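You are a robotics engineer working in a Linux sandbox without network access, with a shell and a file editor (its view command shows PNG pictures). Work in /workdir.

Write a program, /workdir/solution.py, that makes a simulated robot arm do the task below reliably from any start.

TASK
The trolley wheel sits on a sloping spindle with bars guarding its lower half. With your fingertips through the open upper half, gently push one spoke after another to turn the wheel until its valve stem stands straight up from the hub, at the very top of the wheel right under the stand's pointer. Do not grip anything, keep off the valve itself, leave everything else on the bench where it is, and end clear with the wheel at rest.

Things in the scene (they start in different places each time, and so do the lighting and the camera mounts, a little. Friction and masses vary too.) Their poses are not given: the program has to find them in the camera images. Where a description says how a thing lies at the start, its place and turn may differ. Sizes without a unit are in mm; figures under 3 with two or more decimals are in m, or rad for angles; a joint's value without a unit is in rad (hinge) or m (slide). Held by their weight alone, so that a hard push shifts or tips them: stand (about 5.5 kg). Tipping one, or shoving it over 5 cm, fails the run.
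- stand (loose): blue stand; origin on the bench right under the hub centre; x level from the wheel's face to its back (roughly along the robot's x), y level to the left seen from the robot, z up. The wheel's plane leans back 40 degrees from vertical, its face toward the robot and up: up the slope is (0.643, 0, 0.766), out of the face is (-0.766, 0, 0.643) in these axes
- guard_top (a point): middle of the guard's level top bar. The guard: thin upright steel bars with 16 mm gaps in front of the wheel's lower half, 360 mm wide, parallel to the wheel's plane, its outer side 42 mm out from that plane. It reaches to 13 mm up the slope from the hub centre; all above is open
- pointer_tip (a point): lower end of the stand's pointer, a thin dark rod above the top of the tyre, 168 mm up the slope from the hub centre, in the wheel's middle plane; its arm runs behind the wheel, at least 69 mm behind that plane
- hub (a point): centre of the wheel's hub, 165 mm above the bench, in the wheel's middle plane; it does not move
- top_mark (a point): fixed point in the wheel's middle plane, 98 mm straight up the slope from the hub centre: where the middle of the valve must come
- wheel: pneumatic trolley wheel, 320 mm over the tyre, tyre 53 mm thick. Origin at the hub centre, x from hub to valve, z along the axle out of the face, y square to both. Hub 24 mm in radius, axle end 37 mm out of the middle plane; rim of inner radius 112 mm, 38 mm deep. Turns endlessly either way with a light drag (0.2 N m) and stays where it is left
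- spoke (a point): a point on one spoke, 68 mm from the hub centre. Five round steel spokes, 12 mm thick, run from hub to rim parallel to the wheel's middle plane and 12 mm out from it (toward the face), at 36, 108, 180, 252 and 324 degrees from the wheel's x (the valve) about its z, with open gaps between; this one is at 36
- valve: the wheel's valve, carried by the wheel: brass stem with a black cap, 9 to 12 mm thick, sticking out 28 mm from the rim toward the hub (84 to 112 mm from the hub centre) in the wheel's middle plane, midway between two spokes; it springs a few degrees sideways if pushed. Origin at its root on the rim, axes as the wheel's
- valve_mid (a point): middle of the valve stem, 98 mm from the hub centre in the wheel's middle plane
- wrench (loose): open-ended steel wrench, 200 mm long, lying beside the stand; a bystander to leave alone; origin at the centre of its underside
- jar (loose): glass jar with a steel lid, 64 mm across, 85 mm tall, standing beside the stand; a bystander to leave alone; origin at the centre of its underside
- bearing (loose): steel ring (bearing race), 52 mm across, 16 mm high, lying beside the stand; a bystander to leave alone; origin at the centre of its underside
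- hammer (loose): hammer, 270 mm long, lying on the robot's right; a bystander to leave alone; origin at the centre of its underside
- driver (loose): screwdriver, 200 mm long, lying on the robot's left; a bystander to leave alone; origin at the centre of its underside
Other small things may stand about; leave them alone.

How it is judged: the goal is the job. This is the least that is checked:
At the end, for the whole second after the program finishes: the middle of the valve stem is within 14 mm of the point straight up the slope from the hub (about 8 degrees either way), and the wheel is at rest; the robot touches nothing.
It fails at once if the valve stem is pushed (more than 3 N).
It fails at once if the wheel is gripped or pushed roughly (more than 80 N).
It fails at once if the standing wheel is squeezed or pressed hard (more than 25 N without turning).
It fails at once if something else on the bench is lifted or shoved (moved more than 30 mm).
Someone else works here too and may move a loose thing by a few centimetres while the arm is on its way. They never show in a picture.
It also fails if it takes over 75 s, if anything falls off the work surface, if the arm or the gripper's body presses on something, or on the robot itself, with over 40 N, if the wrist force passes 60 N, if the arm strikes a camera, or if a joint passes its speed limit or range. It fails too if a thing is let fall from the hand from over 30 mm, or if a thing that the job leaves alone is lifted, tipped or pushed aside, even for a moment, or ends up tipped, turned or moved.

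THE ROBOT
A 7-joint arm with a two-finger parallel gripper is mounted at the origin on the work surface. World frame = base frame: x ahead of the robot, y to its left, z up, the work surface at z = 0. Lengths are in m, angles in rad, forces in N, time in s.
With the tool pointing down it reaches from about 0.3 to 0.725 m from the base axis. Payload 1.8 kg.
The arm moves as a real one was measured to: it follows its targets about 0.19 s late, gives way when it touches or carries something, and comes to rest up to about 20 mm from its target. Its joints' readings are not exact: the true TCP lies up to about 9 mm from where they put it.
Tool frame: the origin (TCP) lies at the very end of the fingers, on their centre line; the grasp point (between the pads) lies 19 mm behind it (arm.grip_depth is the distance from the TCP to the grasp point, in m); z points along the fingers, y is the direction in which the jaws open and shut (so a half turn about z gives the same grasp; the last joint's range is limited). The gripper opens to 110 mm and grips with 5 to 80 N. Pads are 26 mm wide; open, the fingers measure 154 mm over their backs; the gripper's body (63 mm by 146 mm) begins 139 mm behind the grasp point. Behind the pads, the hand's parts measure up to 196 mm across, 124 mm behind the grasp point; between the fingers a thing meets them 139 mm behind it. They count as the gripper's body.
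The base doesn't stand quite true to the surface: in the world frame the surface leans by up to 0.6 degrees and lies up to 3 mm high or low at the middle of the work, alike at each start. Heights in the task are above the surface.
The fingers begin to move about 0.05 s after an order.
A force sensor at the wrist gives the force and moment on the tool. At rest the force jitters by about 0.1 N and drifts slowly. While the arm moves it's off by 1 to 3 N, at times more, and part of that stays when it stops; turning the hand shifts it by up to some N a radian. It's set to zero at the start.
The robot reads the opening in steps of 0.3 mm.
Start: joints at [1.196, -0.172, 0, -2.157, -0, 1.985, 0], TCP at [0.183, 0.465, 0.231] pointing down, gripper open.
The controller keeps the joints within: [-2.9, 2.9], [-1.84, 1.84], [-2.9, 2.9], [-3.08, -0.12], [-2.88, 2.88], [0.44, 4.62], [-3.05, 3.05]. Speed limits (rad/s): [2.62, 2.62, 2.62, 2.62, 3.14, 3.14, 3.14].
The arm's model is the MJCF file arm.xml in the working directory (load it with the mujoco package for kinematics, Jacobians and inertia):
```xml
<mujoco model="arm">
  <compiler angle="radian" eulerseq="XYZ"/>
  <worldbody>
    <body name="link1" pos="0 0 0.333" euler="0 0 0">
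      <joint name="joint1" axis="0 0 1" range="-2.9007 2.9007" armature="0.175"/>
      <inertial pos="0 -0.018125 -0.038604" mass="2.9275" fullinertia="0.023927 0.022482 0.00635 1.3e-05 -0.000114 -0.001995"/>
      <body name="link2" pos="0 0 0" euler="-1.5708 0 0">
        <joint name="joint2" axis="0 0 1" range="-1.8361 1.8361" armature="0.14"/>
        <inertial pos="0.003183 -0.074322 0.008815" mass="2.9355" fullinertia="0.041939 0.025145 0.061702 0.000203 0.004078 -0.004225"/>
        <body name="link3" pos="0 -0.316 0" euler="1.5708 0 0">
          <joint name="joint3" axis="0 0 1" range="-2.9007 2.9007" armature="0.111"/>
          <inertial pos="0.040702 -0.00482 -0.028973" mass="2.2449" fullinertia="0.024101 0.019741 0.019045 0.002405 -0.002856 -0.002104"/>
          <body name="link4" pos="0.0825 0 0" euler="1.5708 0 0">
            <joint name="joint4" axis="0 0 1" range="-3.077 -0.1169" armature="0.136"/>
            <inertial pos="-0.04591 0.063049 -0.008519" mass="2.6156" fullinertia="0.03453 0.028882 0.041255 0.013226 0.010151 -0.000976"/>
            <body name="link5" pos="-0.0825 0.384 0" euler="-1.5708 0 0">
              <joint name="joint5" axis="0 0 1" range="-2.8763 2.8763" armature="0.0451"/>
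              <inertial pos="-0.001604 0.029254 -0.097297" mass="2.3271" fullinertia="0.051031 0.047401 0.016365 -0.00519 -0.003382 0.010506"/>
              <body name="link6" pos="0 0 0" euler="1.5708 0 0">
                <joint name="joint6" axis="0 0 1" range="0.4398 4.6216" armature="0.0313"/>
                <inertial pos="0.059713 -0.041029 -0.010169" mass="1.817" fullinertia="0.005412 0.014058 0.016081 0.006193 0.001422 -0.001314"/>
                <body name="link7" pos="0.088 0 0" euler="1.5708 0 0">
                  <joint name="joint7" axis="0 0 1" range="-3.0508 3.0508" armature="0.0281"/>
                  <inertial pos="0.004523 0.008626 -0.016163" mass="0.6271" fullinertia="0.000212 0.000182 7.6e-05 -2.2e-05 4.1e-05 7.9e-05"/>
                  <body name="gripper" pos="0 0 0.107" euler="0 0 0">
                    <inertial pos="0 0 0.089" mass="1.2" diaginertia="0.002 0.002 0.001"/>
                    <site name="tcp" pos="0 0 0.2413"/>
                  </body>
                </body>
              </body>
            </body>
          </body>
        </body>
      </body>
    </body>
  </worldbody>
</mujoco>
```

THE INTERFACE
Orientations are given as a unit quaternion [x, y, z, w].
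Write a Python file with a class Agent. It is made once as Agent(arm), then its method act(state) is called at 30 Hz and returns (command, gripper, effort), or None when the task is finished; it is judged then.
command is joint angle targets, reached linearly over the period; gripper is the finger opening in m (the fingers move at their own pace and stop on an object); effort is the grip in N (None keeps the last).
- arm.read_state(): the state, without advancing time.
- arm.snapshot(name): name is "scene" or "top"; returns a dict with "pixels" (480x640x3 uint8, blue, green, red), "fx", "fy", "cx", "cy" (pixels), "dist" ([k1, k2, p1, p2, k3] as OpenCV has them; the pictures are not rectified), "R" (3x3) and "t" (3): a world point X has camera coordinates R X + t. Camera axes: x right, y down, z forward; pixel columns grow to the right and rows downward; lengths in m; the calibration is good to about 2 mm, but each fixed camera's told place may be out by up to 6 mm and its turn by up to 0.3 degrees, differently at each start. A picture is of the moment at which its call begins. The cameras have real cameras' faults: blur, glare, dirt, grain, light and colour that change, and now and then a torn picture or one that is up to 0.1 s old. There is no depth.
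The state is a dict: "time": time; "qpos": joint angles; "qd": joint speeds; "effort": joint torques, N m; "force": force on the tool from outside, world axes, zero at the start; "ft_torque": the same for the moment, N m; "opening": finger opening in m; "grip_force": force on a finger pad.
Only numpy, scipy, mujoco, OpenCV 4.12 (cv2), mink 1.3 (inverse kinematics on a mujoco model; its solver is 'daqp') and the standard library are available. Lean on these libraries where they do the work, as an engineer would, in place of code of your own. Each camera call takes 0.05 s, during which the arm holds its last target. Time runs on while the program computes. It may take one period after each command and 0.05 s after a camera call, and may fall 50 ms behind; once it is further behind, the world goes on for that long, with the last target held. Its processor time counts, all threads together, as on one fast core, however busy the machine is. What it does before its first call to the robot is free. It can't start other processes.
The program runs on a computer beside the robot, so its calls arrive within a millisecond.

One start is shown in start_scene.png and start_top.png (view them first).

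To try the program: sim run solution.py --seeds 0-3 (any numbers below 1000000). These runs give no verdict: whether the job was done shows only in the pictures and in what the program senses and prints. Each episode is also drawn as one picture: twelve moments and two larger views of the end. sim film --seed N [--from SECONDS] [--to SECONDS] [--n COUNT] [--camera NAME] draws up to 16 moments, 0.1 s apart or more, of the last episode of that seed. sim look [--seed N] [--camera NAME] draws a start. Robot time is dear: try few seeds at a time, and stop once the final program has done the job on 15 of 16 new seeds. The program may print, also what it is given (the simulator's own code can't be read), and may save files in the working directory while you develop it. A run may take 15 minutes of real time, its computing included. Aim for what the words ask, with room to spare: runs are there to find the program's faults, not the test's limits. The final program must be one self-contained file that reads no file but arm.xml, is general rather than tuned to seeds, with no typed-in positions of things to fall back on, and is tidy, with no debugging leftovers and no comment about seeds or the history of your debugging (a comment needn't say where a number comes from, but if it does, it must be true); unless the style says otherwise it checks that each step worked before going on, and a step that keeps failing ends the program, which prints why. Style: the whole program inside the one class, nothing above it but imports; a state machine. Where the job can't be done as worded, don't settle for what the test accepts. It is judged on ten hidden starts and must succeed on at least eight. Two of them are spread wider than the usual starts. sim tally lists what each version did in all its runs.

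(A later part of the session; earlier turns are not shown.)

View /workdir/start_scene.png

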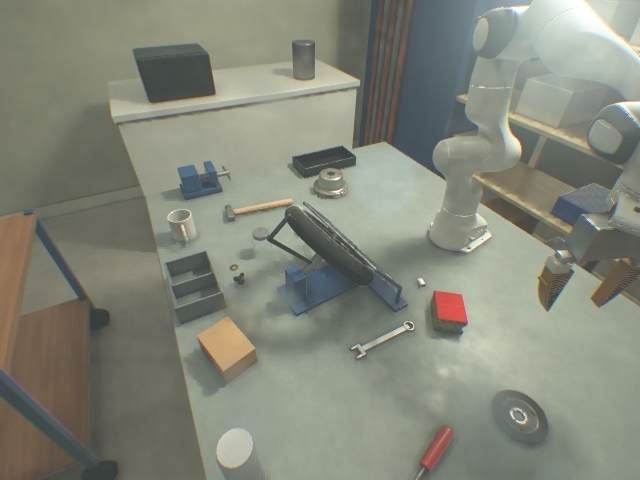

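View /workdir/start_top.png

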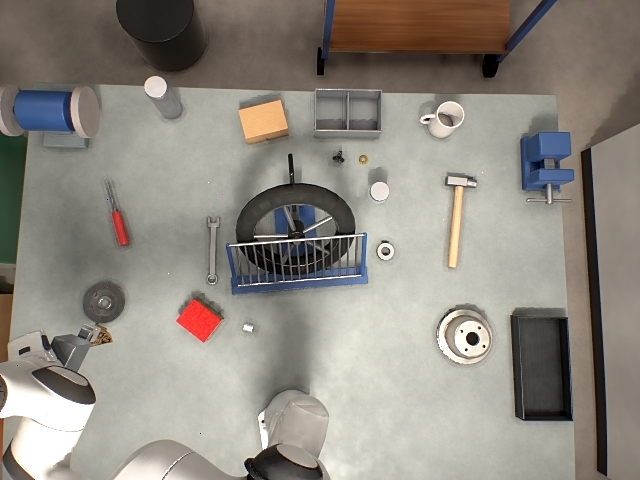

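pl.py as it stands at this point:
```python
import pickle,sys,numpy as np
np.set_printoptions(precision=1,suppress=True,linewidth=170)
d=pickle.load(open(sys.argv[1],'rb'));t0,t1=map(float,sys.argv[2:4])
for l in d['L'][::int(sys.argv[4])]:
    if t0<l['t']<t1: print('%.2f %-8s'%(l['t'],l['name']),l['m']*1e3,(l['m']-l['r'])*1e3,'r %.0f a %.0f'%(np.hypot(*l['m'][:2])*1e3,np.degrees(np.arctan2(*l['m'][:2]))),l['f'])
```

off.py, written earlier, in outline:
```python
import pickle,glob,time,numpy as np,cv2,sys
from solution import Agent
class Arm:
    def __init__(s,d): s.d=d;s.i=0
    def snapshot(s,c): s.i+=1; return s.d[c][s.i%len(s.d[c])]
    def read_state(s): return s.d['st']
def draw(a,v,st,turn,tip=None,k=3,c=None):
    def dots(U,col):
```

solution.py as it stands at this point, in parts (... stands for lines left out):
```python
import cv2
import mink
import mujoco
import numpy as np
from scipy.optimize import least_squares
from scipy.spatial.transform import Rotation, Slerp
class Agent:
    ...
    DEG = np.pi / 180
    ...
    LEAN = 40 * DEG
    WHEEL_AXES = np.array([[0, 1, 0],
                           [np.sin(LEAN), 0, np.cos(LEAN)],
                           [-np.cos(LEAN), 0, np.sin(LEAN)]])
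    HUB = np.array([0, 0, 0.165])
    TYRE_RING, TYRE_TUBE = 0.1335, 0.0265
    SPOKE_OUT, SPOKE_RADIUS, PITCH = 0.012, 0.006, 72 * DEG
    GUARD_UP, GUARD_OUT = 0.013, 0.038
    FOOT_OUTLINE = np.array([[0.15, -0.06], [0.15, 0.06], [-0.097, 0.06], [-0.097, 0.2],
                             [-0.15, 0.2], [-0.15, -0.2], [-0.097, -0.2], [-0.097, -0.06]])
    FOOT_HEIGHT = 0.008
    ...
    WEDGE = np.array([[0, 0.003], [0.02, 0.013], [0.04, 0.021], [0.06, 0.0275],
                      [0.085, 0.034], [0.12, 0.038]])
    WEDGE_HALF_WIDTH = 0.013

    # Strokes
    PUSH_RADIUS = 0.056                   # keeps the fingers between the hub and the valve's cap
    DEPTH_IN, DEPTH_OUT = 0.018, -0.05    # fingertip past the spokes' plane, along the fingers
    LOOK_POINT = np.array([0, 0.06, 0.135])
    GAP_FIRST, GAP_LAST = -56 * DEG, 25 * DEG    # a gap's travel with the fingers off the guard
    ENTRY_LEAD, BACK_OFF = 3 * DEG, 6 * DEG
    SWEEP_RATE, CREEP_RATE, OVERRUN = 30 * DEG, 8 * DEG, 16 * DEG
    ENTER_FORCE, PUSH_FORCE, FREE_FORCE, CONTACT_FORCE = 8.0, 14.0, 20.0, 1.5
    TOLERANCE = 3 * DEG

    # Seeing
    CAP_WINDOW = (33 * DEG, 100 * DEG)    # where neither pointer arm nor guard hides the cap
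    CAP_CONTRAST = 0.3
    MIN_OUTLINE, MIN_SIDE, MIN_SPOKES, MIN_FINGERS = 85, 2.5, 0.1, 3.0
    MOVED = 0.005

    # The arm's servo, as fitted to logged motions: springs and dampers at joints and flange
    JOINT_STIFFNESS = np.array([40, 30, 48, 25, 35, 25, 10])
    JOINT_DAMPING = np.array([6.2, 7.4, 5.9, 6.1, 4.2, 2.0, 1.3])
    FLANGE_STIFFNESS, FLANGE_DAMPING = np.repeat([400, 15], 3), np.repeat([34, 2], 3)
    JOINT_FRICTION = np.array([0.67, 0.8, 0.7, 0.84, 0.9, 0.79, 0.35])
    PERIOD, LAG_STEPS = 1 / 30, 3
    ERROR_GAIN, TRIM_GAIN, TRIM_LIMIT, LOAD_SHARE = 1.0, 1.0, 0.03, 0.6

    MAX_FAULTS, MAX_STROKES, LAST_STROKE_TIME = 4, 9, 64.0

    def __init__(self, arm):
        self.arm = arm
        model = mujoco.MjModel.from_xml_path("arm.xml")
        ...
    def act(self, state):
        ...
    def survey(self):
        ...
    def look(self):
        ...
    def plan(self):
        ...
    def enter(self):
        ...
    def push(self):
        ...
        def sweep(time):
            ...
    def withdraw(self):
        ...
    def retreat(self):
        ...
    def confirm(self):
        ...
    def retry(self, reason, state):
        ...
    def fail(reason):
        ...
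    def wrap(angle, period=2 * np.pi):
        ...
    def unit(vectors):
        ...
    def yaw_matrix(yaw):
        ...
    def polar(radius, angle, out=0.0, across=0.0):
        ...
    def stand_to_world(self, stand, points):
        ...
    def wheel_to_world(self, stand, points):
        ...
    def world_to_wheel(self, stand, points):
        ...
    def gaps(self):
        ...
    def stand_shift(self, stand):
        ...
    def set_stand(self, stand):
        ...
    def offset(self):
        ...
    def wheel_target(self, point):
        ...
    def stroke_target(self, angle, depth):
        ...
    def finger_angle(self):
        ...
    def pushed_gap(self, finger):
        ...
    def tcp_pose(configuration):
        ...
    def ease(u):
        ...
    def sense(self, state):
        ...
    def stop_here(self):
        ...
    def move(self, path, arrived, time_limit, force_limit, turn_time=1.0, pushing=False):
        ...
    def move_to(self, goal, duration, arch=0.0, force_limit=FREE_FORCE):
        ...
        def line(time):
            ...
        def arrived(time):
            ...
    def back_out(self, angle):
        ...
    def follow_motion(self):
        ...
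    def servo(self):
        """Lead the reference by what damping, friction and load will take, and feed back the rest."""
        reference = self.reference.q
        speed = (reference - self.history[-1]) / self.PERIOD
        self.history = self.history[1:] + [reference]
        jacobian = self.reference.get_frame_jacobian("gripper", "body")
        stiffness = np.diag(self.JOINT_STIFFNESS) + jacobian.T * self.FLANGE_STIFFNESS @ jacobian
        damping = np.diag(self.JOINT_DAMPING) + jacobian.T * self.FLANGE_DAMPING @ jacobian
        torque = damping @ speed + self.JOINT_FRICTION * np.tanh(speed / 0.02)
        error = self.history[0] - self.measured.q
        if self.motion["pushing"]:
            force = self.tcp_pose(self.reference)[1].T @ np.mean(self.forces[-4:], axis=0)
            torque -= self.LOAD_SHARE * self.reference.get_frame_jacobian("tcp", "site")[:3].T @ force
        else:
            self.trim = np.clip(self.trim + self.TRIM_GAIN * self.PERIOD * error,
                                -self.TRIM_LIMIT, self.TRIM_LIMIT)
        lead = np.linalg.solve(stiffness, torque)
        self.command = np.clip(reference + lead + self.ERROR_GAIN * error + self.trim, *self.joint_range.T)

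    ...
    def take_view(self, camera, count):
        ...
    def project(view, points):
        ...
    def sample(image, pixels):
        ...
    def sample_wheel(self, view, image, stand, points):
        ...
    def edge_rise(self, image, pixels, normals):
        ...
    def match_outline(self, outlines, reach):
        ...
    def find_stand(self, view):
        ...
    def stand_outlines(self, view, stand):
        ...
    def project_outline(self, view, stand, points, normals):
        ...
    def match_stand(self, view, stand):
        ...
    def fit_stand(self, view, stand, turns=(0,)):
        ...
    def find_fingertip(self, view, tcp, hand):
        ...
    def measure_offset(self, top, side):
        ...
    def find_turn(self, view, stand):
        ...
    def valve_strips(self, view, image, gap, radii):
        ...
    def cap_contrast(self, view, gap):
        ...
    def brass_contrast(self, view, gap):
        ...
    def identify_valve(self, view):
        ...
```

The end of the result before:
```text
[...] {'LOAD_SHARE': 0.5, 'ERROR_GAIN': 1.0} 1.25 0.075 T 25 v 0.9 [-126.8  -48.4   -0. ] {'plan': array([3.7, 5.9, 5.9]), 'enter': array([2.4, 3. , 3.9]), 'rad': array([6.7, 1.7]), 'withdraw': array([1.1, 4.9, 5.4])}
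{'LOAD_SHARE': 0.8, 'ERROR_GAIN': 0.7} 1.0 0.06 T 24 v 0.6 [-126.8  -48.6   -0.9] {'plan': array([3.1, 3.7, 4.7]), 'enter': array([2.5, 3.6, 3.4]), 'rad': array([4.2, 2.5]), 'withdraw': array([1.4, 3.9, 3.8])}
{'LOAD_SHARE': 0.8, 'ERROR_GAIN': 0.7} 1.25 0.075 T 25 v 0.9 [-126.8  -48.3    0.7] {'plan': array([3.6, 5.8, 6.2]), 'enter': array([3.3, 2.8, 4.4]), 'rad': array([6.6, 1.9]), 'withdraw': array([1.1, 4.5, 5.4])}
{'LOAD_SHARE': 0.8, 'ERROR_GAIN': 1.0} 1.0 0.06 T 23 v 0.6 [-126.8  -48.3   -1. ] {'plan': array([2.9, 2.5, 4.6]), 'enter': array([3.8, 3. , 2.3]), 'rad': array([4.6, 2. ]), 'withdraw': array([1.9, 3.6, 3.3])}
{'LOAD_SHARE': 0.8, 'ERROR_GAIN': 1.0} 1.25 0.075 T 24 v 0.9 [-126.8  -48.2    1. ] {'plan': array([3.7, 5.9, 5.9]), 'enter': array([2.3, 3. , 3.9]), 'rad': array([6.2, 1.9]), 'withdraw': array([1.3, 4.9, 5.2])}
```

```bash
cd /workdir; python - <<'E'
s=open('solution.py').read()
def rep(a,b):
    global s
    assert a in s,a; s=s.replace(a,b)
i=s.index('        if self.motion["pushing"]:');j=s.index('            self.trim = np.clip',i)
s=s[:i]+'        if not self.motion["pushing"]:    # the trim is for the arm\'s own weight, not the spoke\'s drag\n'+s[j:]
rep('what damping, friction and load will take','what damping and friction will take')
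rep('TRIM_LIMIT, LOAD_SHARE = 1.0, 1.0, 0.03, 0.6','TRIM_LIMIT = 1.0, 1.0, 0.03')
rep('8 * DEG, 16 * DEG','8 * DEG, 20 * DEG')
open('solution.py','w').write(s)
E
cat solution.py wrap.txt > dev.py; sim run dev.py --seeds 1; sim run dev.py --seeds 6;  python pl.py data/run86262.pkl 12 28 4
```

```text
seed 1: ran (43.06 s, 1.06 s of it while the program computed)
  peaks (forces smoothed over 0.04 s; joint_speed as a share of its limit): {'wrist_N': 8.31, 'joint_speed': 0.23}
  printed:
    3.7 [567.1  41.7  27.5] off [  8.8 -11.8   4.6] 1 gaps [  20.4   92.4  164.4 -123.6  -51.6] v None ce 0.0 cap {92: 0.08, -51: -0.02}
    13.1 [567.1  41.9  27.5] off [  8.6 -10.7   5.6] 2 gaps [ -28.3   43.7  115.7 -172.3 -100.3] v None ce 2.0 cap {43: -0.02, -100: 0.01}
    23.2 [567.1  41.7  27.3] off [  8.6 -10.3   5.4] 3 gaps [ -97.3  -25.3   46.7  118.7 -169.4] v 2 ce 1.9 cap {-97: 0.03, 46: 0.58}
    32.6 [567.3  41.5  27.3] off [  8.3 -12.    4. ] 4 gaps [-140.1  -68.1    3.9   75.9  147.9] v 2 ce -1.3 cap {-68: 0.04, 75: -0.01}
    40.6 [567.1  41.6  27.4] off [  7.7 -11.1   3.9] 5 gaps [-143.7  -71.7    0.3   72.3  144.3] v 2 ce -1.9 cap {-71: 0.03, 72: -0.02}
    done: valve +0.3 degrees from the top after 4 strokes
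    data/run86262.pkl
seed 1 drawn, picture: /workdir/pics/film_14_1.png
1 run
seed 6: ran (42.47 s, 1.13 s of it while the program computed)
  peaks (forces smoothed over 0.04 s; joint_speed as a share of its limit): {'wrist_N': 7.99, 'joint_speed': 0.33}
  printed:
    3.8 [445.7 -96.1  -1.2] off [ 1.7 -3.7  6.1] 1 gaps [   3.3   75.3  147.4 -140.7  -68.7] v None ce 0.0 cap {75: 0.03, -68: -0.11}
    12.3 [445.5 -96.3  -1.3] off [ 1.6 -3.6  5.6] 2 gaps [  25.2   97.2  169.3 -118.8  -46.8] v None ce -0.1 cap {97: -0.0, -46: -0.07}
    22.6 [445.6 -96.3  -1.3] off [ 1.6 -3.7  5.4] 3 gaps [  97.9  169.9 -118.1  -46.1   25.9] v 3 ce 0.3 cap {97: 0.01, -46: 0.74}
    32.0 [445.5 -96.2  -1.3] off [ 1.5 -4.3  5.8] 4 gaps [ 139.6 -148.5  -76.5   -4.4   67.6] v 3 ce -3.2 cap {-76: -0.12, 67: 0.0}
    40.0 [445.7 -96.3  -1.2] off [ 1.5 -4.1  5.9] 5 gaps [ 145.4 -142.6  -70.6    1.4   73.4] v 3 ce -2.6 cap {-70: -0.17, 73: 0.01}
    done: valve +1.4 degrees from the top after 4 strokes
    data/run404667.pkl
seed 6 drawn, picture: /workdir/pics/film_15_6.png
1 run
12.05 retreat  [-29.2  64.4  62.4] [-2.5  1.2 -2.9] r 71 a -24 [-0.7  0.   0. ]
12.18 retreat  [-27.1  61.4  63.5] [ -4.5  -1.4 -12.5] r 67 a -24 [-0.5 -0.2 -0.7]
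12.32 retreat  [-22.2  59.7  72.7] [ -5.   -2.4 -17.1] r 64 a -20 [-0.8 -0.9 -1.6]
12.45 retreat  [-16.   61.7  91.4] [ -4.5   0.3 -13.4] r 64 a -15 [-0.1  0.5 -0.4]
12.58 retreat  [ -9.8  63.  111.8] [-3.7  2.2 -7. ] r 64 a -9 [0.  0.6 0.2]
12.72 retreat  [ -3.4  61.1 125.8] [-1.3  0.8 -3.7] r 61 a -3 [-0.5 -0.1  1.9]
12.85 retreat  [  1.2  58.9 133.3] [ 1.3 -1.2 -1.5] r 59 a 1 [ 0.3 -0.1 -0. ]
12.98 retreat  [  1.4  59.2 137.1] [ 1.3 -0.8  2.1] r 59 a 1 [-0.9  0.4  0.6]
13.79 plan     [  2.5  57.8 135.2] [ 3.1 -1.7  0.6] r 58 a 3 [-0.2  0.1 -0.1]
13.93 plan     [  2.2  58.1 135.1] [ 0.1 -1.3  5.8] r 58 a 2 [ 0.2 -0.1  0.2]
14.06 plan     [  0.2  60.1 131.3] [-7.2  1.  12.7] r 60 a 0 [-1.1 -0.   1.2]
14.19 plan     [  6.8  60.7 118.5] [-7.4  1.8 13.8] r 61 a 6 [-1.8  1.8  1. ]
14.32 plan     [18.1 59.  99.9] [-3.5  0.5 10.2] r 62 a 17 [0.6 0.1 0.3]
14.46 plan     [25.2 57.1 83.4] [-3.3 -1.1  7.6] r 62 a 24 [ 1.1 -0.5 -0.9]
14.59 plan     [29.2 57.  71.3] [-4.6 -1.1  6.2] r 64 a 27 [-0.  -0.4 -0.6]
14.72 plan     [34.6 57.4 61.9] [-1.9 -0.5  2.1] r 67 a 31 [-0.2 -0.1 -0.1]
14.86 plan     [39.  57.3 56.3] [ 2.4 -0.7 -3.3] r 69 a 34 [ 0.4  0.3 -0.7]
14.99 plan     [37.  57.  57.1] [ 0.4 -0.9 -2.5] r 68 a 33 [-0.4 -0.2  0.1]
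15.28 enter    [33.7 58.6 59.7] [-3.   1.3  1.9] r 68 a 30 [ 0.2  0.1 -0.2]
15.41 enter    [35.9 58.4 58.5] [-0.7  2.7  5.9] r 69 a 32 [0.2 0.7 0.1]
15.54 enter    [38.3 57.4 53.4] [1.7 4.2 8.4] r 69 a 34 [0.9 0.2 0.3]
15.68 enter    [36.8 54.3 44.2] [0.2 4.  8.3] r 66 a 34 [0.9 0.2 0. ]
15.81 enter    [35.7 47.8 33.5] [-0.9  0.7  7.5] r 60 a 37 [ 0.2 -0.5 -1. ]
15.94 enter    [36.5 44.7 23.2] [-0.1  0.7  6.8] r 58 a 39 [-0.3  0.2 -0.6]
16.07 enter    [37.1 44.5 13.7] [0.5 3.5 6.1] r 58 a 40 [ 0.  -0.4 -0.1]
16.21 enter    [36.7 41.5  5.3] [0.1 2.7 4.7] r 55 a 41 [ 0.7  0.  -0.1]
16.34 enter    [36.  37.  -1.8] [-0.6 -0.4  2.1] r 52 a 44 [ 0.2 -0.1 -0.2]
16.48 enter    [36.  35.1 -6.2] [-0.7 -1.9 -1.2] r 50 a 46 [ 0.3 -0.5 -0.6]
16.61 enter    [37.  35.7 -6.9] [ 0.4 -1.3 -1.9] r 51 a 46 [ 0.6  0.2 -0.2]
16.74 push     [36.2 36.3 -6.4] [ 0.7 -1.6 -1.4] r 51 a 45 [1.  0.  0.1]
16.88 push     [34.4 37.9 -5.6] [ 0.3 -1.2 -0.7] r 51 a 42 [ 0.5 -0.1 -0.4]
17.01 push     [33.3 40.  -4.8] [ 1.3 -0.6  0.2] r 52 a 40 [ 0.2  0.2 -0.1]
17.14 push     [31.8 41.9 -4.1] [ 2.2 -0.2  0.8] r 53 a 37 [ 0.8  0.2 -0.2]
17.27 push     [29.5 43.1 -4.1] [ 2.7 -0.7  0.9] r 52 a 34 [ 0.3 -0.   0. ]
17.41 push     [27.1 43.9 -4.5] [ 3.7 -1.6  0.5] r 52 a 32 [ 1.6 -0.8  0.6]
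17.54 push     [26.9 44.2 -4.8] [ 7.1 -2.8  0.2] r 52 a 31 [ 2.9 -0.9  1.1]
17.68 push     [26.2 44.3 -4.6] [10.4 -4.1  0.4] r 51 a 31 [ 4.7 -1.7  1.6]
17.81 push     [24.3 44.7 -4.4] [12.7 -4.6  0.6] r 51 a 29 [ 5.6 -1.9  1.6]
17.94 push     [20.3 45.4 -4.4] [13.2 -4.7  0.6] r 50 a 24 [ 5.8 -2.   1.5]
18.07 push     [15.3 47.2 -4.7] [12.7 -3.3  0.3] r 50 a 18 [ 5.9 -1.   0.9]
18.21 push     [10.  49.7 -4.3] [11.9 -0.8  0.7] r 51 a 11 [ 5.3 -0.8  1.7]
18.34 push     [ 5.5 50.3 -4. ] [11.8  0.1  0.9] r 51 a 6 [5.9 0.2 2.1]
18.48 push     [ 3.  49.9 -4.2] [13.6  0.4  0.8] r 50 a 3 [6.7 0.1 3.2]
18.61 push     [ 0.6 49.6 -4.2] [15.3  1.   0.8] r 50 a 1 [7.6 0.4 2.3]
18.74 push     [-2.3 49.1 -4.3] [16.1  1.6  0.7] r 49 a -3 [7.8 0.5 2.6]
18.88 push     [-5.7 48.1 -4.5] [16.1  1.9  0.5] r 48 a -7 [8.2 0.9 2.6]
19.01 push     [-9.4 47.1 -4.7] [15.3  2.3  0.3] r 48 a -11 [7.5 1.  0.6]
19.14 push     [-13.7  47.5  -5.1] [13.4  4.  -0.1] r 49 a -16 [6.4 1.8 0. ]
19.27 push     [-17.6  47.2  -5.3] [11.7  4.9 -0.3] r 50 a -20 [ 5.8  2.7 -0.9]
19.41 push     [-19.9  45.6  -5.3] [10.9  4.3 -0.3] r 50 a -24 [ 5.3  2.3 -0.8]
19.54 push     [-21.7  44.5  -5.1] [10.1  3.8 -0.1] r 49 a -26 [ 4.9  2.1 -1. ]
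19.68 push     [-23.2  43.8  -4.7] [9.4 3.8 0.3] r 50 a -28 [ 5.   2.6 -1. ]
19.81 push     [-24.   43.6  -4.5] [9.4 4.1 0.5] r 50 a -29 [ 4.4  2.5 -1.3]
19.94 push     [-24.5  43.1  -4.6] [9.8 4.3 0.4] r 50 a -30 [ 4.8  2.7 -1.3]
20.07 push     [-25.2  42.6  -4.6] [9.9 4.4 0.4] r 49 a -31 [ 5.2  2.5 -1. ]
20.21 push     [-26.1  41.9  -4.5] [9.8 4.4 0.5] r 49 a -32 [ 5.3  3.  -1.1]
20.34 push     [-27.5  42.   -4.2] [9.3 5.2 0.8] r 50 a -33 [ 4.5  2.8 -0.9]
20.48 push     [-29.1  41.6  -3.8] [8.4 5.5 1.2] r 51 a -35 [ 4.3  3.1 -1.1]
20.61 push     [-29.8  40.6  -4. ] [8.5 5.2 1. ] r 50 a -36 [ 4.1  3.2 -0. ]
20.74 push     [-30.6  40.   -3.9] [8.4 5.3 1. ] r 50 a -37 [4.5 3.  0.2]
20.88 withdraw [-31.4  39.4  -3.9] [-0.1 -0.2 -0.1] r 50 a -39 [ 4.4  2.7 -0.1]
21.01 withdraw [-31.1  39.4  -4.1] [-1.4 -1.6  0.2] r 50 a -38 [1.2 1.3 0. ]
21.14 withdraw [-29.   40.3  -4.6] [-1.3 -3.2 -1.6] r 50 a -36 [ 0.2 -0.4 -0.6]
21.27 withdraw [-27.5  42.3  -3.9] [-0.5 -4.2 -7.8] r 50 a -33 [ 0.9 -0.2 -1.3]
21.41 withdraw [-27.2  46.9   2.4] [ -0.2  -3.1 -12.3] r 54 a -30 [-0.   0.3 -0.8]
21.54 withdraw [-27.3  51.3  15.7] [ -0.3  -2.8 -11.6] r 58 a -28 [ 0.7 -0.1 -0.7]
21.68 withdraw [-27.5  55.6  31.6] [-0.5 -2.5 -8.3] r 62 a -26 [ 0.2  0.4 -0. ]
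21.81 withdraw [-26.5  60.   45.2] [ 0.5 -1.7 -5.5] r 66 a -24 [0.7 0.8 0.6]
21.94 withdraw [-26.   63.5  55.1] [ 1.1 -0.4 -2.7] r 69 a -22 [ 0.4  0.1 -0.3]
22.07 retreat  [-27.   65.4  61.1] [-0.1  0.8  1.2] r 71 a -22 [ 0.1  0.8 -0.1]
22.21 retreat  [-27.5  65.6  62.4] [-2.6  1.3 -2.9] r 71 a -23 [ 0.1  0.3 -0.2]
22.34 retreat  [-25.6  62.5  63.5] [ -4.5  -1.1 -12.4] r 68 a -22 [-0.1  0.  -0.6]
22.48 retreat  [-20.9  60.7  72.8] [ -4.7  -2.  -17.1] r 64 a -19 [-0.1  0.6 -1.6]
22.61 retreat  [-15.1  62.4  91.4] [ -4.3   0.5 -13.4] r 64 a -14 [-0.   0.8 -0.6]
22.74 retreat  [ -9.4  63.4 111.8] [-3.6  2.4 -6.9] r 64 a -8 [-0.4  0.2  0.6]
22.88 retreat  [ -3.2  61.3 125.8] [-1.3  0.9 -3.6] r 61 a -3 [0.7 0.5 0.5]
23.01 retreat  [  1.3  59.1 133.3] [ 1.4 -0.9 -1.5] r 59 a 1 [0.9 0.4 0.1]
23.14 retreat  [  1.3  59.3 137.1] [ 1.3 -0.7  2.1] r 59 a 1 [0.3 0.3 0.1]
23.96 plan     [  2.7  58.2 135.2] [ 3.  -1.5  0.6] r 58 a 3 [ 0.4  0.3 -0.5]
24.09 plan     [  2.3  58.5 135.2] [-0.1 -1.   5.8] r 59 a 2 [0.9 0.1 0.1]
24.23 plan     [  0.5  60.5 131.3] [-7.6  1.6 12.7] r 60 a 0 [-0.2  0.2  1.1]
24.36 plan     [  7.3  60.5 118.5] [-7.9  2.3 13.7] r 61 a 7 [-0.7 -0.1  0.4]
24.49 plan     [19.2 58.1 99.9] [-3.9  0.6 10.1] r 61 a 18 [ 0.5  0.7 -1.5]
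24.62 plan     [26.8 55.8 83.5] [-3.5 -1.   7.6] r 62 a 26 [ 1.  -0.8 -1.1]
24.76 plan     [30.9 55.8 71.5] [-4.9 -0.5  6.3] r 64 a 29 [ 0.3  0.2 -1.7]
24.89 plan     [36.4 56.2 62. ] [-2.2  0.2  2.1] r 67 a 33 [ 0.4  0.1 -1. ]
25.02 plan     [40.9 55.8 56.2] [ 2.2 -0.1 -3.4] r 69 a 36 [ 0.6  0.5 -1.3]
25.16 plan     [38.9 55.5 56.9] [ 0.1 -0.5 -2.7] r 68 a 35 [ 0.6  0.2 -0.5]
25.44 enter    [35.4 57.4 59.7] [-3.4  2.   1.9] r 67 a 32 [-0.2  0.2  0.4]
25.57 enter    [37.9 57.  58.4] [-0.9  3.3  5.8] r 68 a 34 [0.3 0.3 0.5]
25.71 enter    [40.3 55.9 53.2] [1.5 4.7 8.1] r 69 a 36 [-0.1  0.4  0.1]
25.84 enter    [38.7 52.8 44. ] [-0.1  4.5  8.1] r 65 a 36 [-0.   0.9 -0.1]
25.98 enter    [37.6 46.2 33.4] [-1.2  1.1  7.3] r 60 a 39 [ 0.  -0.3 -0.2]
26.11 enter    [38.8 42.2 23.2] [0.  0.2 6.8] r 57 a 43 [ 0.  -0.1 -0.6]
26.24 enter    [39.7 41.8 13.9] [0.9 2.6 6.3] r 58 a 44 [-0.2  0.3 -0.6]
26.38 enter    [38.9 39.6  5.5] [0.1 2.7 5. ] r 56 a 45 [ 0.3 -0.3 -0.2]
26.51 enter    [38.  35.3 -1.7] [-0.8 -0.1  2.2] r 52 a 47 [ 0.3 -0.6 -0.6]
26.64 enter    [38.2 32.8 -6.2] [-0.6 -2.3 -1.3] r 50 a 49 [-0.   0.  -0.2]
26.77 enter    [39.2 33.2 -6.9] [ 0.5 -1.9 -2. ] r 51 a 50 [0.  0.2 0.2]
26.91 push     [38.5 34.1 -6.3] [ 0.8 -1.9 -1.3] r 51 a 48 [ 0.4 -0.3  0.4]
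27.04 push     [36.7 36.1 -5.5] [ 0.5 -1.4 -0.5] r 51 a 45 [0.4 0.3 0.1]
27.18 push     [35.6 38.3 -4.6] [ 1.5 -0.8  0.3] r 52 a 43 [ 0.1 -0.  -0.1]
27.31 push     [33.8 40.4 -4. ] [ 2.4 -0.6  1. ] r 53 a 40 [ 0.2 -0.1  0.1]
27.44 push     [31.3 41.8 -4.1] [ 2.9 -1.1  0.9] r 52 a 37 [ 0.6 -0.2  0.1]
27.57 push     [29.4 42.4 -4.6] [ 4.5 -2.3  0.4] r 52 a 35 [ 1.8 -0.8 -0. ]
27.71 push     [28.1 43.4 -4.8] [ 6.9 -3.   0.1] r 52 a 33 [ 2.8 -1.   1.3]
27.84 push     [27.6 43.5 -4.7] [10.4 -4.4  0.3] r 52 a 32 [ 4.4 -1.5  1.6]
27.98 push     [25.8 44.  -4.5] [12.7 -5.   0.5] r 51 a 30 [ 5.3 -2.2  1.7]
```

```bash
cd /workdir; sim run dev.py --seeds 2-4 | grep -v drawn; sim run dev.py --seeds 7 | grep -v drawn
cat > an.py <<'E'
import pickle,glob,sys,numpy as np,cv2,os
from solution import Agent
from off import grid
def view(v):
    v=dict(v);c=v['colour']=v['colour'].astype('f4');v['grey']=cv2.GaussianBlur(c.mean(2),(0,0),.6);v['blue']=cv2.GaussianBlur(c[...,0]-c[...,2],(0,0),.6);return v
def rect(a,v,st,turn,valve,txt=''):
    L,U=np.meshgrid(np.arange(.12,-.12,-.00067),np.arange(.125,-.05,-.00067))
    im=cv2.remap(v['colour'],a.project(v,a.wheel_to_world(st,np.stack([L,U,0*L],-1))).astype('f4'),None,cv2.INTER_CUBIC).clip(0,255);im=(255*(im/200).clip(0,1)**.7).astype('u1')
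    if valve is not None:
        g=turn+valve*a.PITCH;cv2.circle(im,(int((.12-.118*np.sin(g))/.00067),int((.125-.118*np.cos(g))/.00067)),3,(0,0,255),-1)
    cv2.putText(im,txt,(2,14),0,.5,(0,255,255));return im
if __name__=='__main__':
    a=Agent(None);o=[]
    for f in sorted(glob.glob('data/run*'),key=os.path.getmtime)[-int(sys.argv[1]):]:
        V=[x for x in pickle.load(open(f,'rb'))['V'] if x['name']=='look'];r=[rect(a,view(x['views'][0][1]),x['stand'],x['turn'],V[-1]['valve'],f[8:-4]) for x in V[-5:]]
        o+=[0*r[0]]*(5-len(r))+r
    cv2.imwrite('z.png',grid(o,5))
E
python an.py 7
```

View /workdir/z.png

```text
seed 2: ran (66.73 s, 1.6 s of it while the program computed)
  peaks (forces smoothed over 0.04 s; joint_speed as a share of its limit): {'wrist_N': 8.48, 'joint_speed': 0.3}
  printed:
    3.8 [579.4 -80.2 -18.8] off [-4.9  0.   6.4] 1 gaps [ -28.4   43.6  115.6 -172.4 -100.4] v None ce 0.0 cap {43: -0.09, -100: -0.02}
    13.8 [579.5 -80.2 -18.8] off [-4.5  0.2  7.1] 2 gaps [  27.   99.  171. -117.  -45.] v None ce 1.2 cap {98: -0.02, -45: 0.07}
    24.3 [579.4 -80.2 -18.8] off [-4.5  0.   6.5] 3 gaps [  96.7  168.7 -119.4  -47.4   24.7] v None ce 0.6 cap {96: -0.07, -47: 0.17}
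    34.8 [579.4 -80.1 -18.8] off [-4.7  0.1  7. ] 4 gaps [ 169.7 -118.3  -46.3   25.7   97.7] v None ce 0.8 cap {-46: 0.04, 97: -0.1}
    45.2 [579.5 -80.2 -18.8] off [-4.7  0.3  7.7] 5 gaps [-119.1  -47.1   24.9   97.   169. ] v 3 ce 0.5 cap {-47: -0.04, 96: 0.55}
    54.8 [579.5 -80.2 -18.8] off [-4.4 -0.9  6.6] 6 gaps [-170.5  -98.5  -26.5   45.5  117.5] v 3 ce 1.3 cap {-98: 0.02, 45: 0.74}
    64.3 [579.4 -80.3 -18.8] off [-5.  -0.1  6.7] 7 gaps [ 145.6 -142.4  -70.4    1.6   73.6] v 3 ce -0.2 cap {-70: -0.09, 73: 0.01}
    done: valve +1.6 degrees from the top after 6 strokes
    data/run438832.pkl
seed 3: ran (35.0 s, 1.08 s of it while the program computed)
  peaks (forces smoothed over 0.04 s; joint_speed as a share of its limit): {'wrist_N': 8.97, 'joint_speed': 0.25}
  printed:
    3.9 [553.7  18.6   8.1] off [-0.8  1.2  6.4] 1 gaps [   4.   76.  148. -140.  -68.] v None ce 0.0 cap {76: 0.01, -68: -0.16}
    12.7 [553.7  18.7   8.1] off [-0.5  1.2  6.3] 2 gaps [ -28.4   43.6  115.6 -172.5 -100.5] v None ce 2.2 cap {43: 0.0, -100: 0.03}
    22.9 [553.7  18.7   8.1] off [-0.8  0.8  6. ] 3 gaps [ -96.5  -24.5   47.5  119.5 -168.5] v 2 ce 1.5 cap {-96: 0.03, 47: 0.88}
    32.5 [553.6  18.7   8.1] off [-1.6  0.8  4.9] 4 gaps [-143.7  -71.7    0.3   72.3  144.3] v 2 ce 1.0 cap {-71: -0.16, 72: 0.0}
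    done: valve +0.3 degrees from the top after 3 strokes
    data/run191515.pkl
seed 4: ran (35.24 s, 1.09 s of it while the program computed)
  peaks (forces smoothed over 0.04 s; joint_speed as a share of its limit): {'wrist_N': 9.16, 'joint_speed': 0.27}
  printed:
    3.9 [584.7 -30.5 -35.1] off [ 5.8 -1.3  6.4] 1 gaps [ -28.3   43.8  115.8 -172.3 -100.3] v None ce 0.0 cap {43: 0.01, -100: 0.04}
    13.4 [584.5 -30.9 -35.5] off [ 6.2 -3.2  4.6] 2 gaps [  27.6   99.6  171.6 -116.4  -44.4] v None ce 1.6 cap {99: 0.05, -44: -0.08}
    23.6 [584.7 -30.7 -35.5] off [ 6.7 -3.7  4.5] 3 gaps [  97.6  169.7 -118.4  -46.4   25.6] v 3 ce 1.8 cap {97: 0.06, -46: 0.35}
    32.8 [584.8 -30.6 -35.5] off [ 6.2 -3.3  5.1] 4 gaps [ 141.7 -146.3  -74.3   -2.3   69.7] v 3 ce -0.3 cap {-74: 0.01, 69: 0.04}
    done: valve -2.3 degrees from the top after 3 strokes
    data/run155775.pkl
3 run
seed 7: ran (35.34 s, 0.92 s of it while the program computed)
  peaks (forces smoothed over 0.04 s; joint_speed as a share of its limit): {'wrist_N': 10.19, 'joint_speed': 0.2}
  printed:
    3.7 [558.3 160.    3.9] off [-0.7  2.9  3.9] 1 gaps [  19.5   91.5  163.5 -124.6  -52.5] v None ce 0.0 cap {91: 0.01, -52: 0.06}
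    13.1 [558.4 160.3   3.8] off [-0.9  2.   2.4] 2 gaps [ -19.2   52.8  124.8 -163.3  -91.3] v None ce -4.3 cap {52: -0.0, -91: 0.04}
    23.8 [558.5 160.1   4. ] off [-0.7  1.1  3.9] 3 gaps [-107.  -35.   37.  109. -179.] v 2 ce 2.5 cap {-35: -0.13, 36: 0.83}
    32.9 [558.7 159.8   4. ] off [-0.5  1.8  3.5] 4 gaps [-141.8  -69.8    2.2   74.2  146.2] v 2 ce 0.7 cap {-69: 0.02, 74: 0.01}
    done: valve +2.2 degrees from the top after 3 strokes
    data/run225327.pkl
1 run
```

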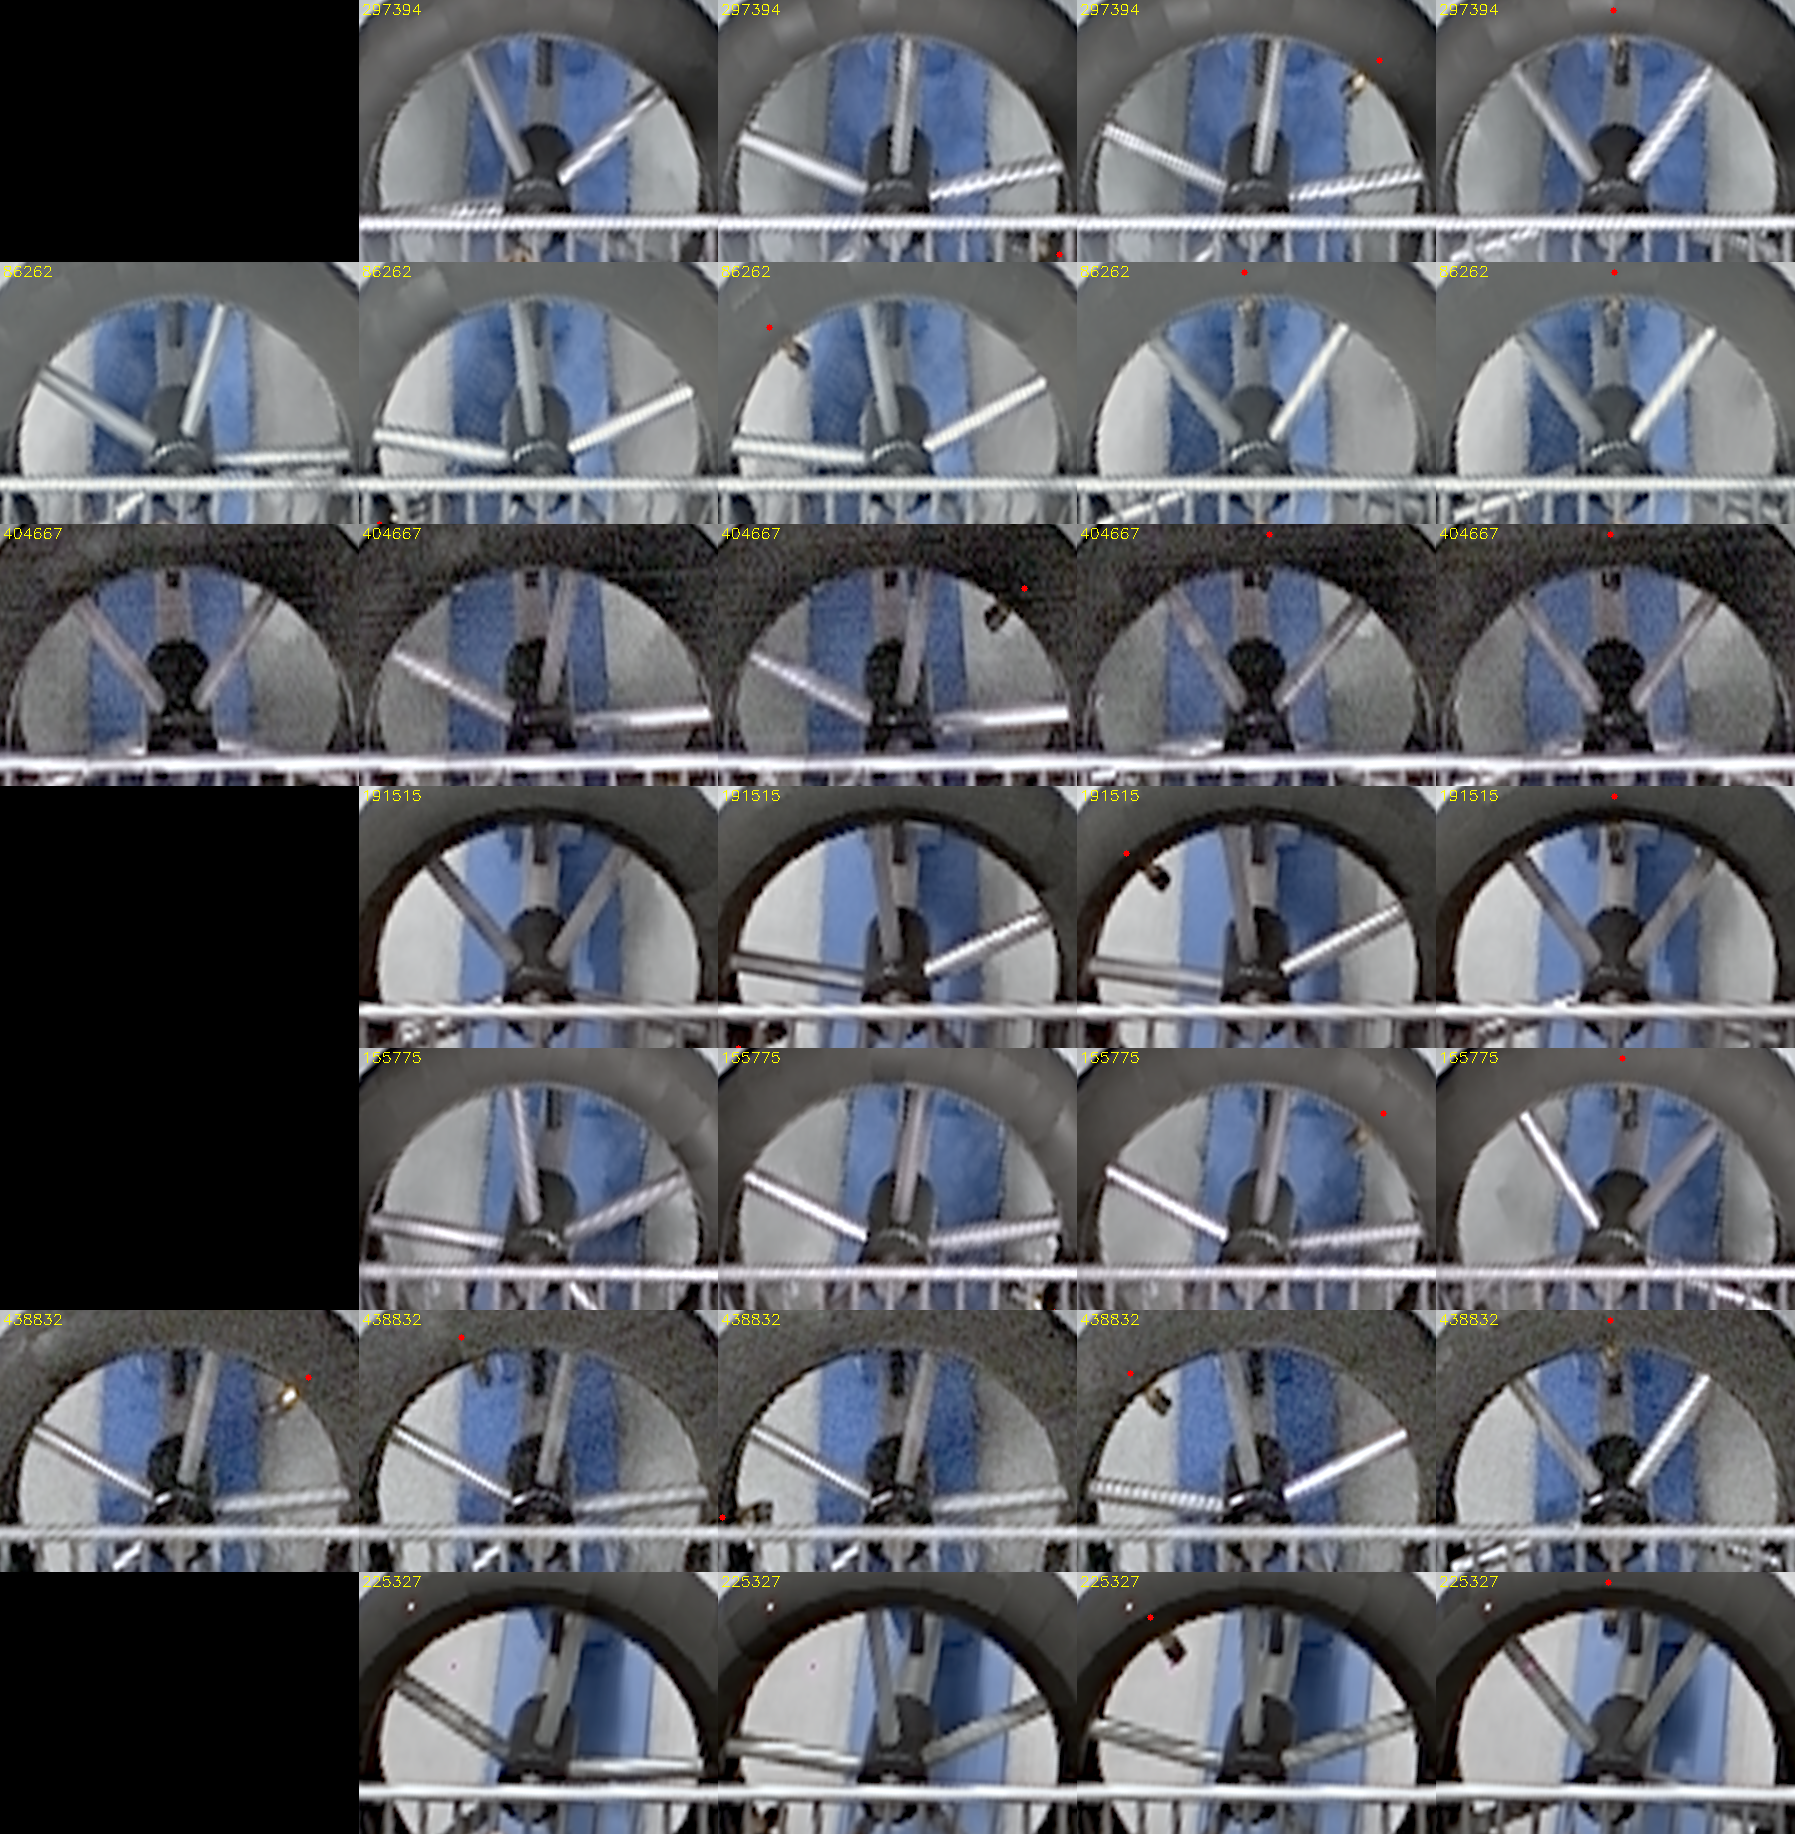

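```bash
cd /workdir; cat > an2.py <<'E'
from an import *
np.set_printoptions(precision=2,suppress=True,linewidth=190)
a=Agent(None);D=np.pi/180
def prof(v,stand):
    angles=np.arange(-108,108,.5)*D;radii=np.linspace(.036,.096,25);eye=a.world_to_wheel(stand,v['eye'])
    half=.006*np.hypot(1,a.polar(0.,angles,across=1.)@eye/eye[2])
    across=np.arange(-8,9)/4*half[:,None]
    P=a.polar(radii[:,None],angles[:,None,None],.012,across[:,None])
    c=np.log(a.sample_wheel(v,v['colour'],stand,P)+20).reshape(len(angles),5,5,17,3).mean(2)
    ge=.013-.026*eye[1]/eye[2]
    Q=P[...,:2]+.007*eye[:2]/eye[2]
    vis=((P[...,1]>ge)&(np.linalg.norm(Q,axis=-1)<.108)).reshape(len(angles),5,-1).all(2)
    return angles,c,vis
def peak(angles,con,vis):
    sc=(con*vis).reshape(3,-1,5).sum((0,2))/vis.reshape(3,-1,5).sum((0,2));sp=angles[:len(sc)];ap=a.wrap(sp-sp[sc.argmax()],a.PITCH)
    w=np.maximum(sc-.75*sc.max(),0)*(abs(ap)<10*D)
    return sp[sc.argmax()]+np.average(ap,weights=w)+36*D,sc.max(),sc[abs(ap)>15*D].max()/sc.max()
N=lambda x:np.linalg.norm(x,axis=-1)
def variants(c):
    g=N(c[:,:,2:]-c[:,:,:-2]) # centres -7..7 quarter halves
    L,R=g[:,:,3],g[:,:,11];out=(g[:,:,0]+g[:,:,14])/2
    ins=c[:,:,5:12].mean(2);A=np.sqrt(N(ins-c[:,:,1:3].mean(2))*N(ins-c[:,:,14:16].mean(2)))
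    s=np.sqrt(g)
    l,r=c[:,:,1:3].mean(2),c[:,:,14:16].mean(2)
    dl,dr=N(c[:,:,5:12]-l[:,:,None]).mean(2),N(c[:,:,5:12]-r[:,:,None]).mean(2)
    return [A,np.sqrt(L*R),np.sqrt(L*R)-out*.7,s[:,:,3:12].mean(2)-(s[:,:,0]+s[:,:,14])/2,np.maximum(np.minimum(dl,dr)-.7*out,0),np.maximum(np.sqrt(dl*dr)-out,0)]
if __name__=='__main__':
  for f in sorted(glob.glob('data/run*'),key=os.path.getmtime):
    d=pickle.load(open(f,'rb'));V=[x for x in d['V'] if x['name']=='look'];print(f)
    for i,x in enumerate(V):
        v=view(x['views'][0][1]);an,c,vis=prof(v,x['stand']);r=np.array([peak(an,k,vis) for k in variants(c)])
        w=[l for l in d['L'] if l['t']<x['t'] and l['name']=='push'];e=''
        if w:
            m=w[-1]['m'];sg=np.sign(m[0]-w[-20]['m'][0]);a.set_stand(x['stand']);ax=a.hand[:,2]@a.yaw_matrix(x['stand'][2])@a.WHEEL_AXES.T;cr=m-.018*ax
            e=(cr*1e3).round(1),round(a.wrap(sg*x['turn']-a.pushed_gap(sg*np.arctan2(cr[0],cr[1])),a.PITCH)/D*sg,1)
        print('  %6.1f'%(a.wrap(x['turn'],a.PITCH)/D),(a.wrap(r[:,0]-x['turn'],a.PITCH)/D).round(1),r[:,2],*e)
E
python an2.py
```

```text
data/run297394.pkl
   -11.2 [ 0.  -0.4 -0.4  0.   0.1 -0. ] [ 0.39  0.26  0.06 -0.    0.17  0.26]
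    31.2 [-0.2 -0.4 -0.4  0.3 -0.1 -0.1] [0.45 0.33 0.14 0.12 0.22 0.33] [43.1 43.4 12.7] -1.3
    27.6 [-0.1 -0.4 -0.4  0.1 -0.1 -0.1] [0.39 0.34 0.16 0.17 0.2  0.29] [43.1 45.6  8. ] -28.9
     0.6 [-0.  -0.3 -0.3 -0.2 -0.1 -0.2] [0.33 0.22 0.06 0.02 0.15 0.25] [17.8 57.6 11. ] -5.6
data/run86262.pkl
    20.4 [0.1 0.1 0.  0.9 0.4 0.2] [0.36 0.25 0.11 0.11 0.26 0.25]
   -28.3 [-0.3 -0.5 -0.4  0.2 -0.2 -0.1] [0.38 0.25 0.11 0.15 0.18 0.25] [-32.9  44.   13.1] -3.1
   -25.3 [ 0.3 -0.2 -0.2  0.3  0.3  0.4] [0.44 0.34 0.19 0.24 0.28 0.31] [-31.2  45.1  13.2] -2.1
     3.9 [-0.3 -0.5 -0.6 -0.1 -0.3 -0.3] [0.5  0.35 0.13 0.07 0.24 0.34] [-9.6 54.7 13. ] 2.3
     0.3 [-0.1 -0.1 -0.1  0.1 -0.2 -0.2] [0.41 0.3  0.1  0.05 0.19 0.29] [-12.5  54.8  12.5] 1.8
data/run404667.pkl
     3.3 [-1.  -1.3 -1.4 -2.1 -1.5 -1.3] [0.73 0.46 0.29 0.1  0.7  0.63]
    25.2 [-0.1 -0.2 -0.2  0.7  0.1  0.1] [0.41 0.35 0.11 0.09 0.25 0.27] [33.7 45.2 12.1] 0.1
    25.9 [ 0.  -0.3 -0.3  0.1  0.1  0.1] [0.39 0.32 0.14 0.18 0.29 0.3 ] [33.1 44.5 12.3] 0.8
    -4.4 [ 1.2  0.7  0.7  0.2 -0.   1. ] [0.67 0.37 0.19 0.13 0.51 0.5 ] [10.6 53.4 12.8] -4.4
     1.4 [-0.9 -1.4 -1.2 -0.9 -0.6 -0.8] [0.68 0.55 0.43 0.16 0.69 0.55] [14.  53.9 12.1] -2.1
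data/run191515.pkl
     4.0 [-0.2 -0.2 -0.2  6.1 -0.1  0. ] [0.43 0.25 0.07 0.54 0.24 0.35]
   -28.4 [-0.  -0.1 -0.2 -0.5 -0.2 -0.4] [0.45 0.19 0.03 0.   0.21 0.28] [-33.2  44.8  13.3] -3.4
   -24.5 [-0.1 -1.6 -1.5 -0.8 -1.  -1. ] [0.47 0.26 0.12 0.12 0.36 0.37] [-31.7  46.3  14.5] -1.5
     0.3 [0.  0.1 0.  0.8 0.1 0.2] [0.4  0.22 0.09 0.11 0.28 0.33] [-9.5 53.3 14.8] -1.0
data/run155775.pkl
   -28.3 [ 0.1 -0.3 -0.4 -0.7 -0.5 -0.3] [0.6  0.36 0.07 0.07 0.36 0.34]
    27.6 [0.1 0.7 1.  1.  0.3 0.3] [0.45 0.27 0.1  0.16 0.25 0.32] [32.7 43.9 12.7] 2.5
    25.6 [ 0.3  0.3  0.1 -0.3  0.  -0.4] [0.44 0.31 0.18 0.26 0.26 0.31] [31.1 44.5 12.9] 2.1
    -2.3 [-0.   0.4  0.3 -0.4 -0.8 -0.3] [0.56 0.31 0.05 0.01 0.25 0.32] [ 9.6 54.3 13.1] -0.9
data/run438832.pkl
   -28.4 [-0.1  0.3  0.1  0.   0.2 -0.1] [0.45 0.33 0.13 0.12 0.23 0.32]
    27.0 [-0.  -1.5 -1.6 -1.6 -1.4 -1.2] [0.69 0.31 0.12 0.13 0.28 0.48] [32.2 43.3 13.9] 1.9
    24.6 [-0.9 -0.9 -1.  -1.  -1.  -1. ] [0.64 0.3  0.12 0.17 0.31 0.42] [31.1 43.6 14.4] 0.6
    25.7 [-1.  -1.2 -1.3 -1.1 -1.4 -1.4] [0.7  0.33 0.14 0.1  0.35 0.45] [31.8 43.6 14.2] 1.1
    24.9 [-0.7 -1.1 -1.1 -1.1 -1.1 -1.2] [0.7  0.34 0.12 0.05 0.33 0.45] [31.5 43.8 14.2] 0.7
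   -26.5 [ 0.4 -0.  -0.   0.3  0.7  0.3] [0.42 0.31 0.22 0.25 0.24 0.31] [-32.8  45.   11.5] -1.9
     1.6 [-0.1 -0.7 -0.7 -0.2 -0.2 -0.3] [0.35 0.2  0.05 0.04 0.16 0.21] [-9.9 54.1 11.9] 0.6
data/run225327.pkl
    19.5 [ 0.1 -0.  -0.  -0.3  0.1  0.1] [0.36 0.18 0.03 0.15 0.23 0.25]
   -19.2 [-9.  -9.4 -9.4 -9.2 -9.2 -9.1] [0.65 0.37 0.29 0.2  0.47 0.52] [-33.8  45.3  10.9] 5.9
   -35.0 [-0.  -0.2  0.   0.9  0.1  0.3] [0.73 0.48 0.33 0.3  0.74 0.67] [-37.3  42.3  10.9] -5.6
     2.2 [-0.1  0.   0.   3.5 -0.1  0. ] [0.44 0.32 0.25 0.24 0.34 0.42] [-9.  55.7 11.7] -0.2
```

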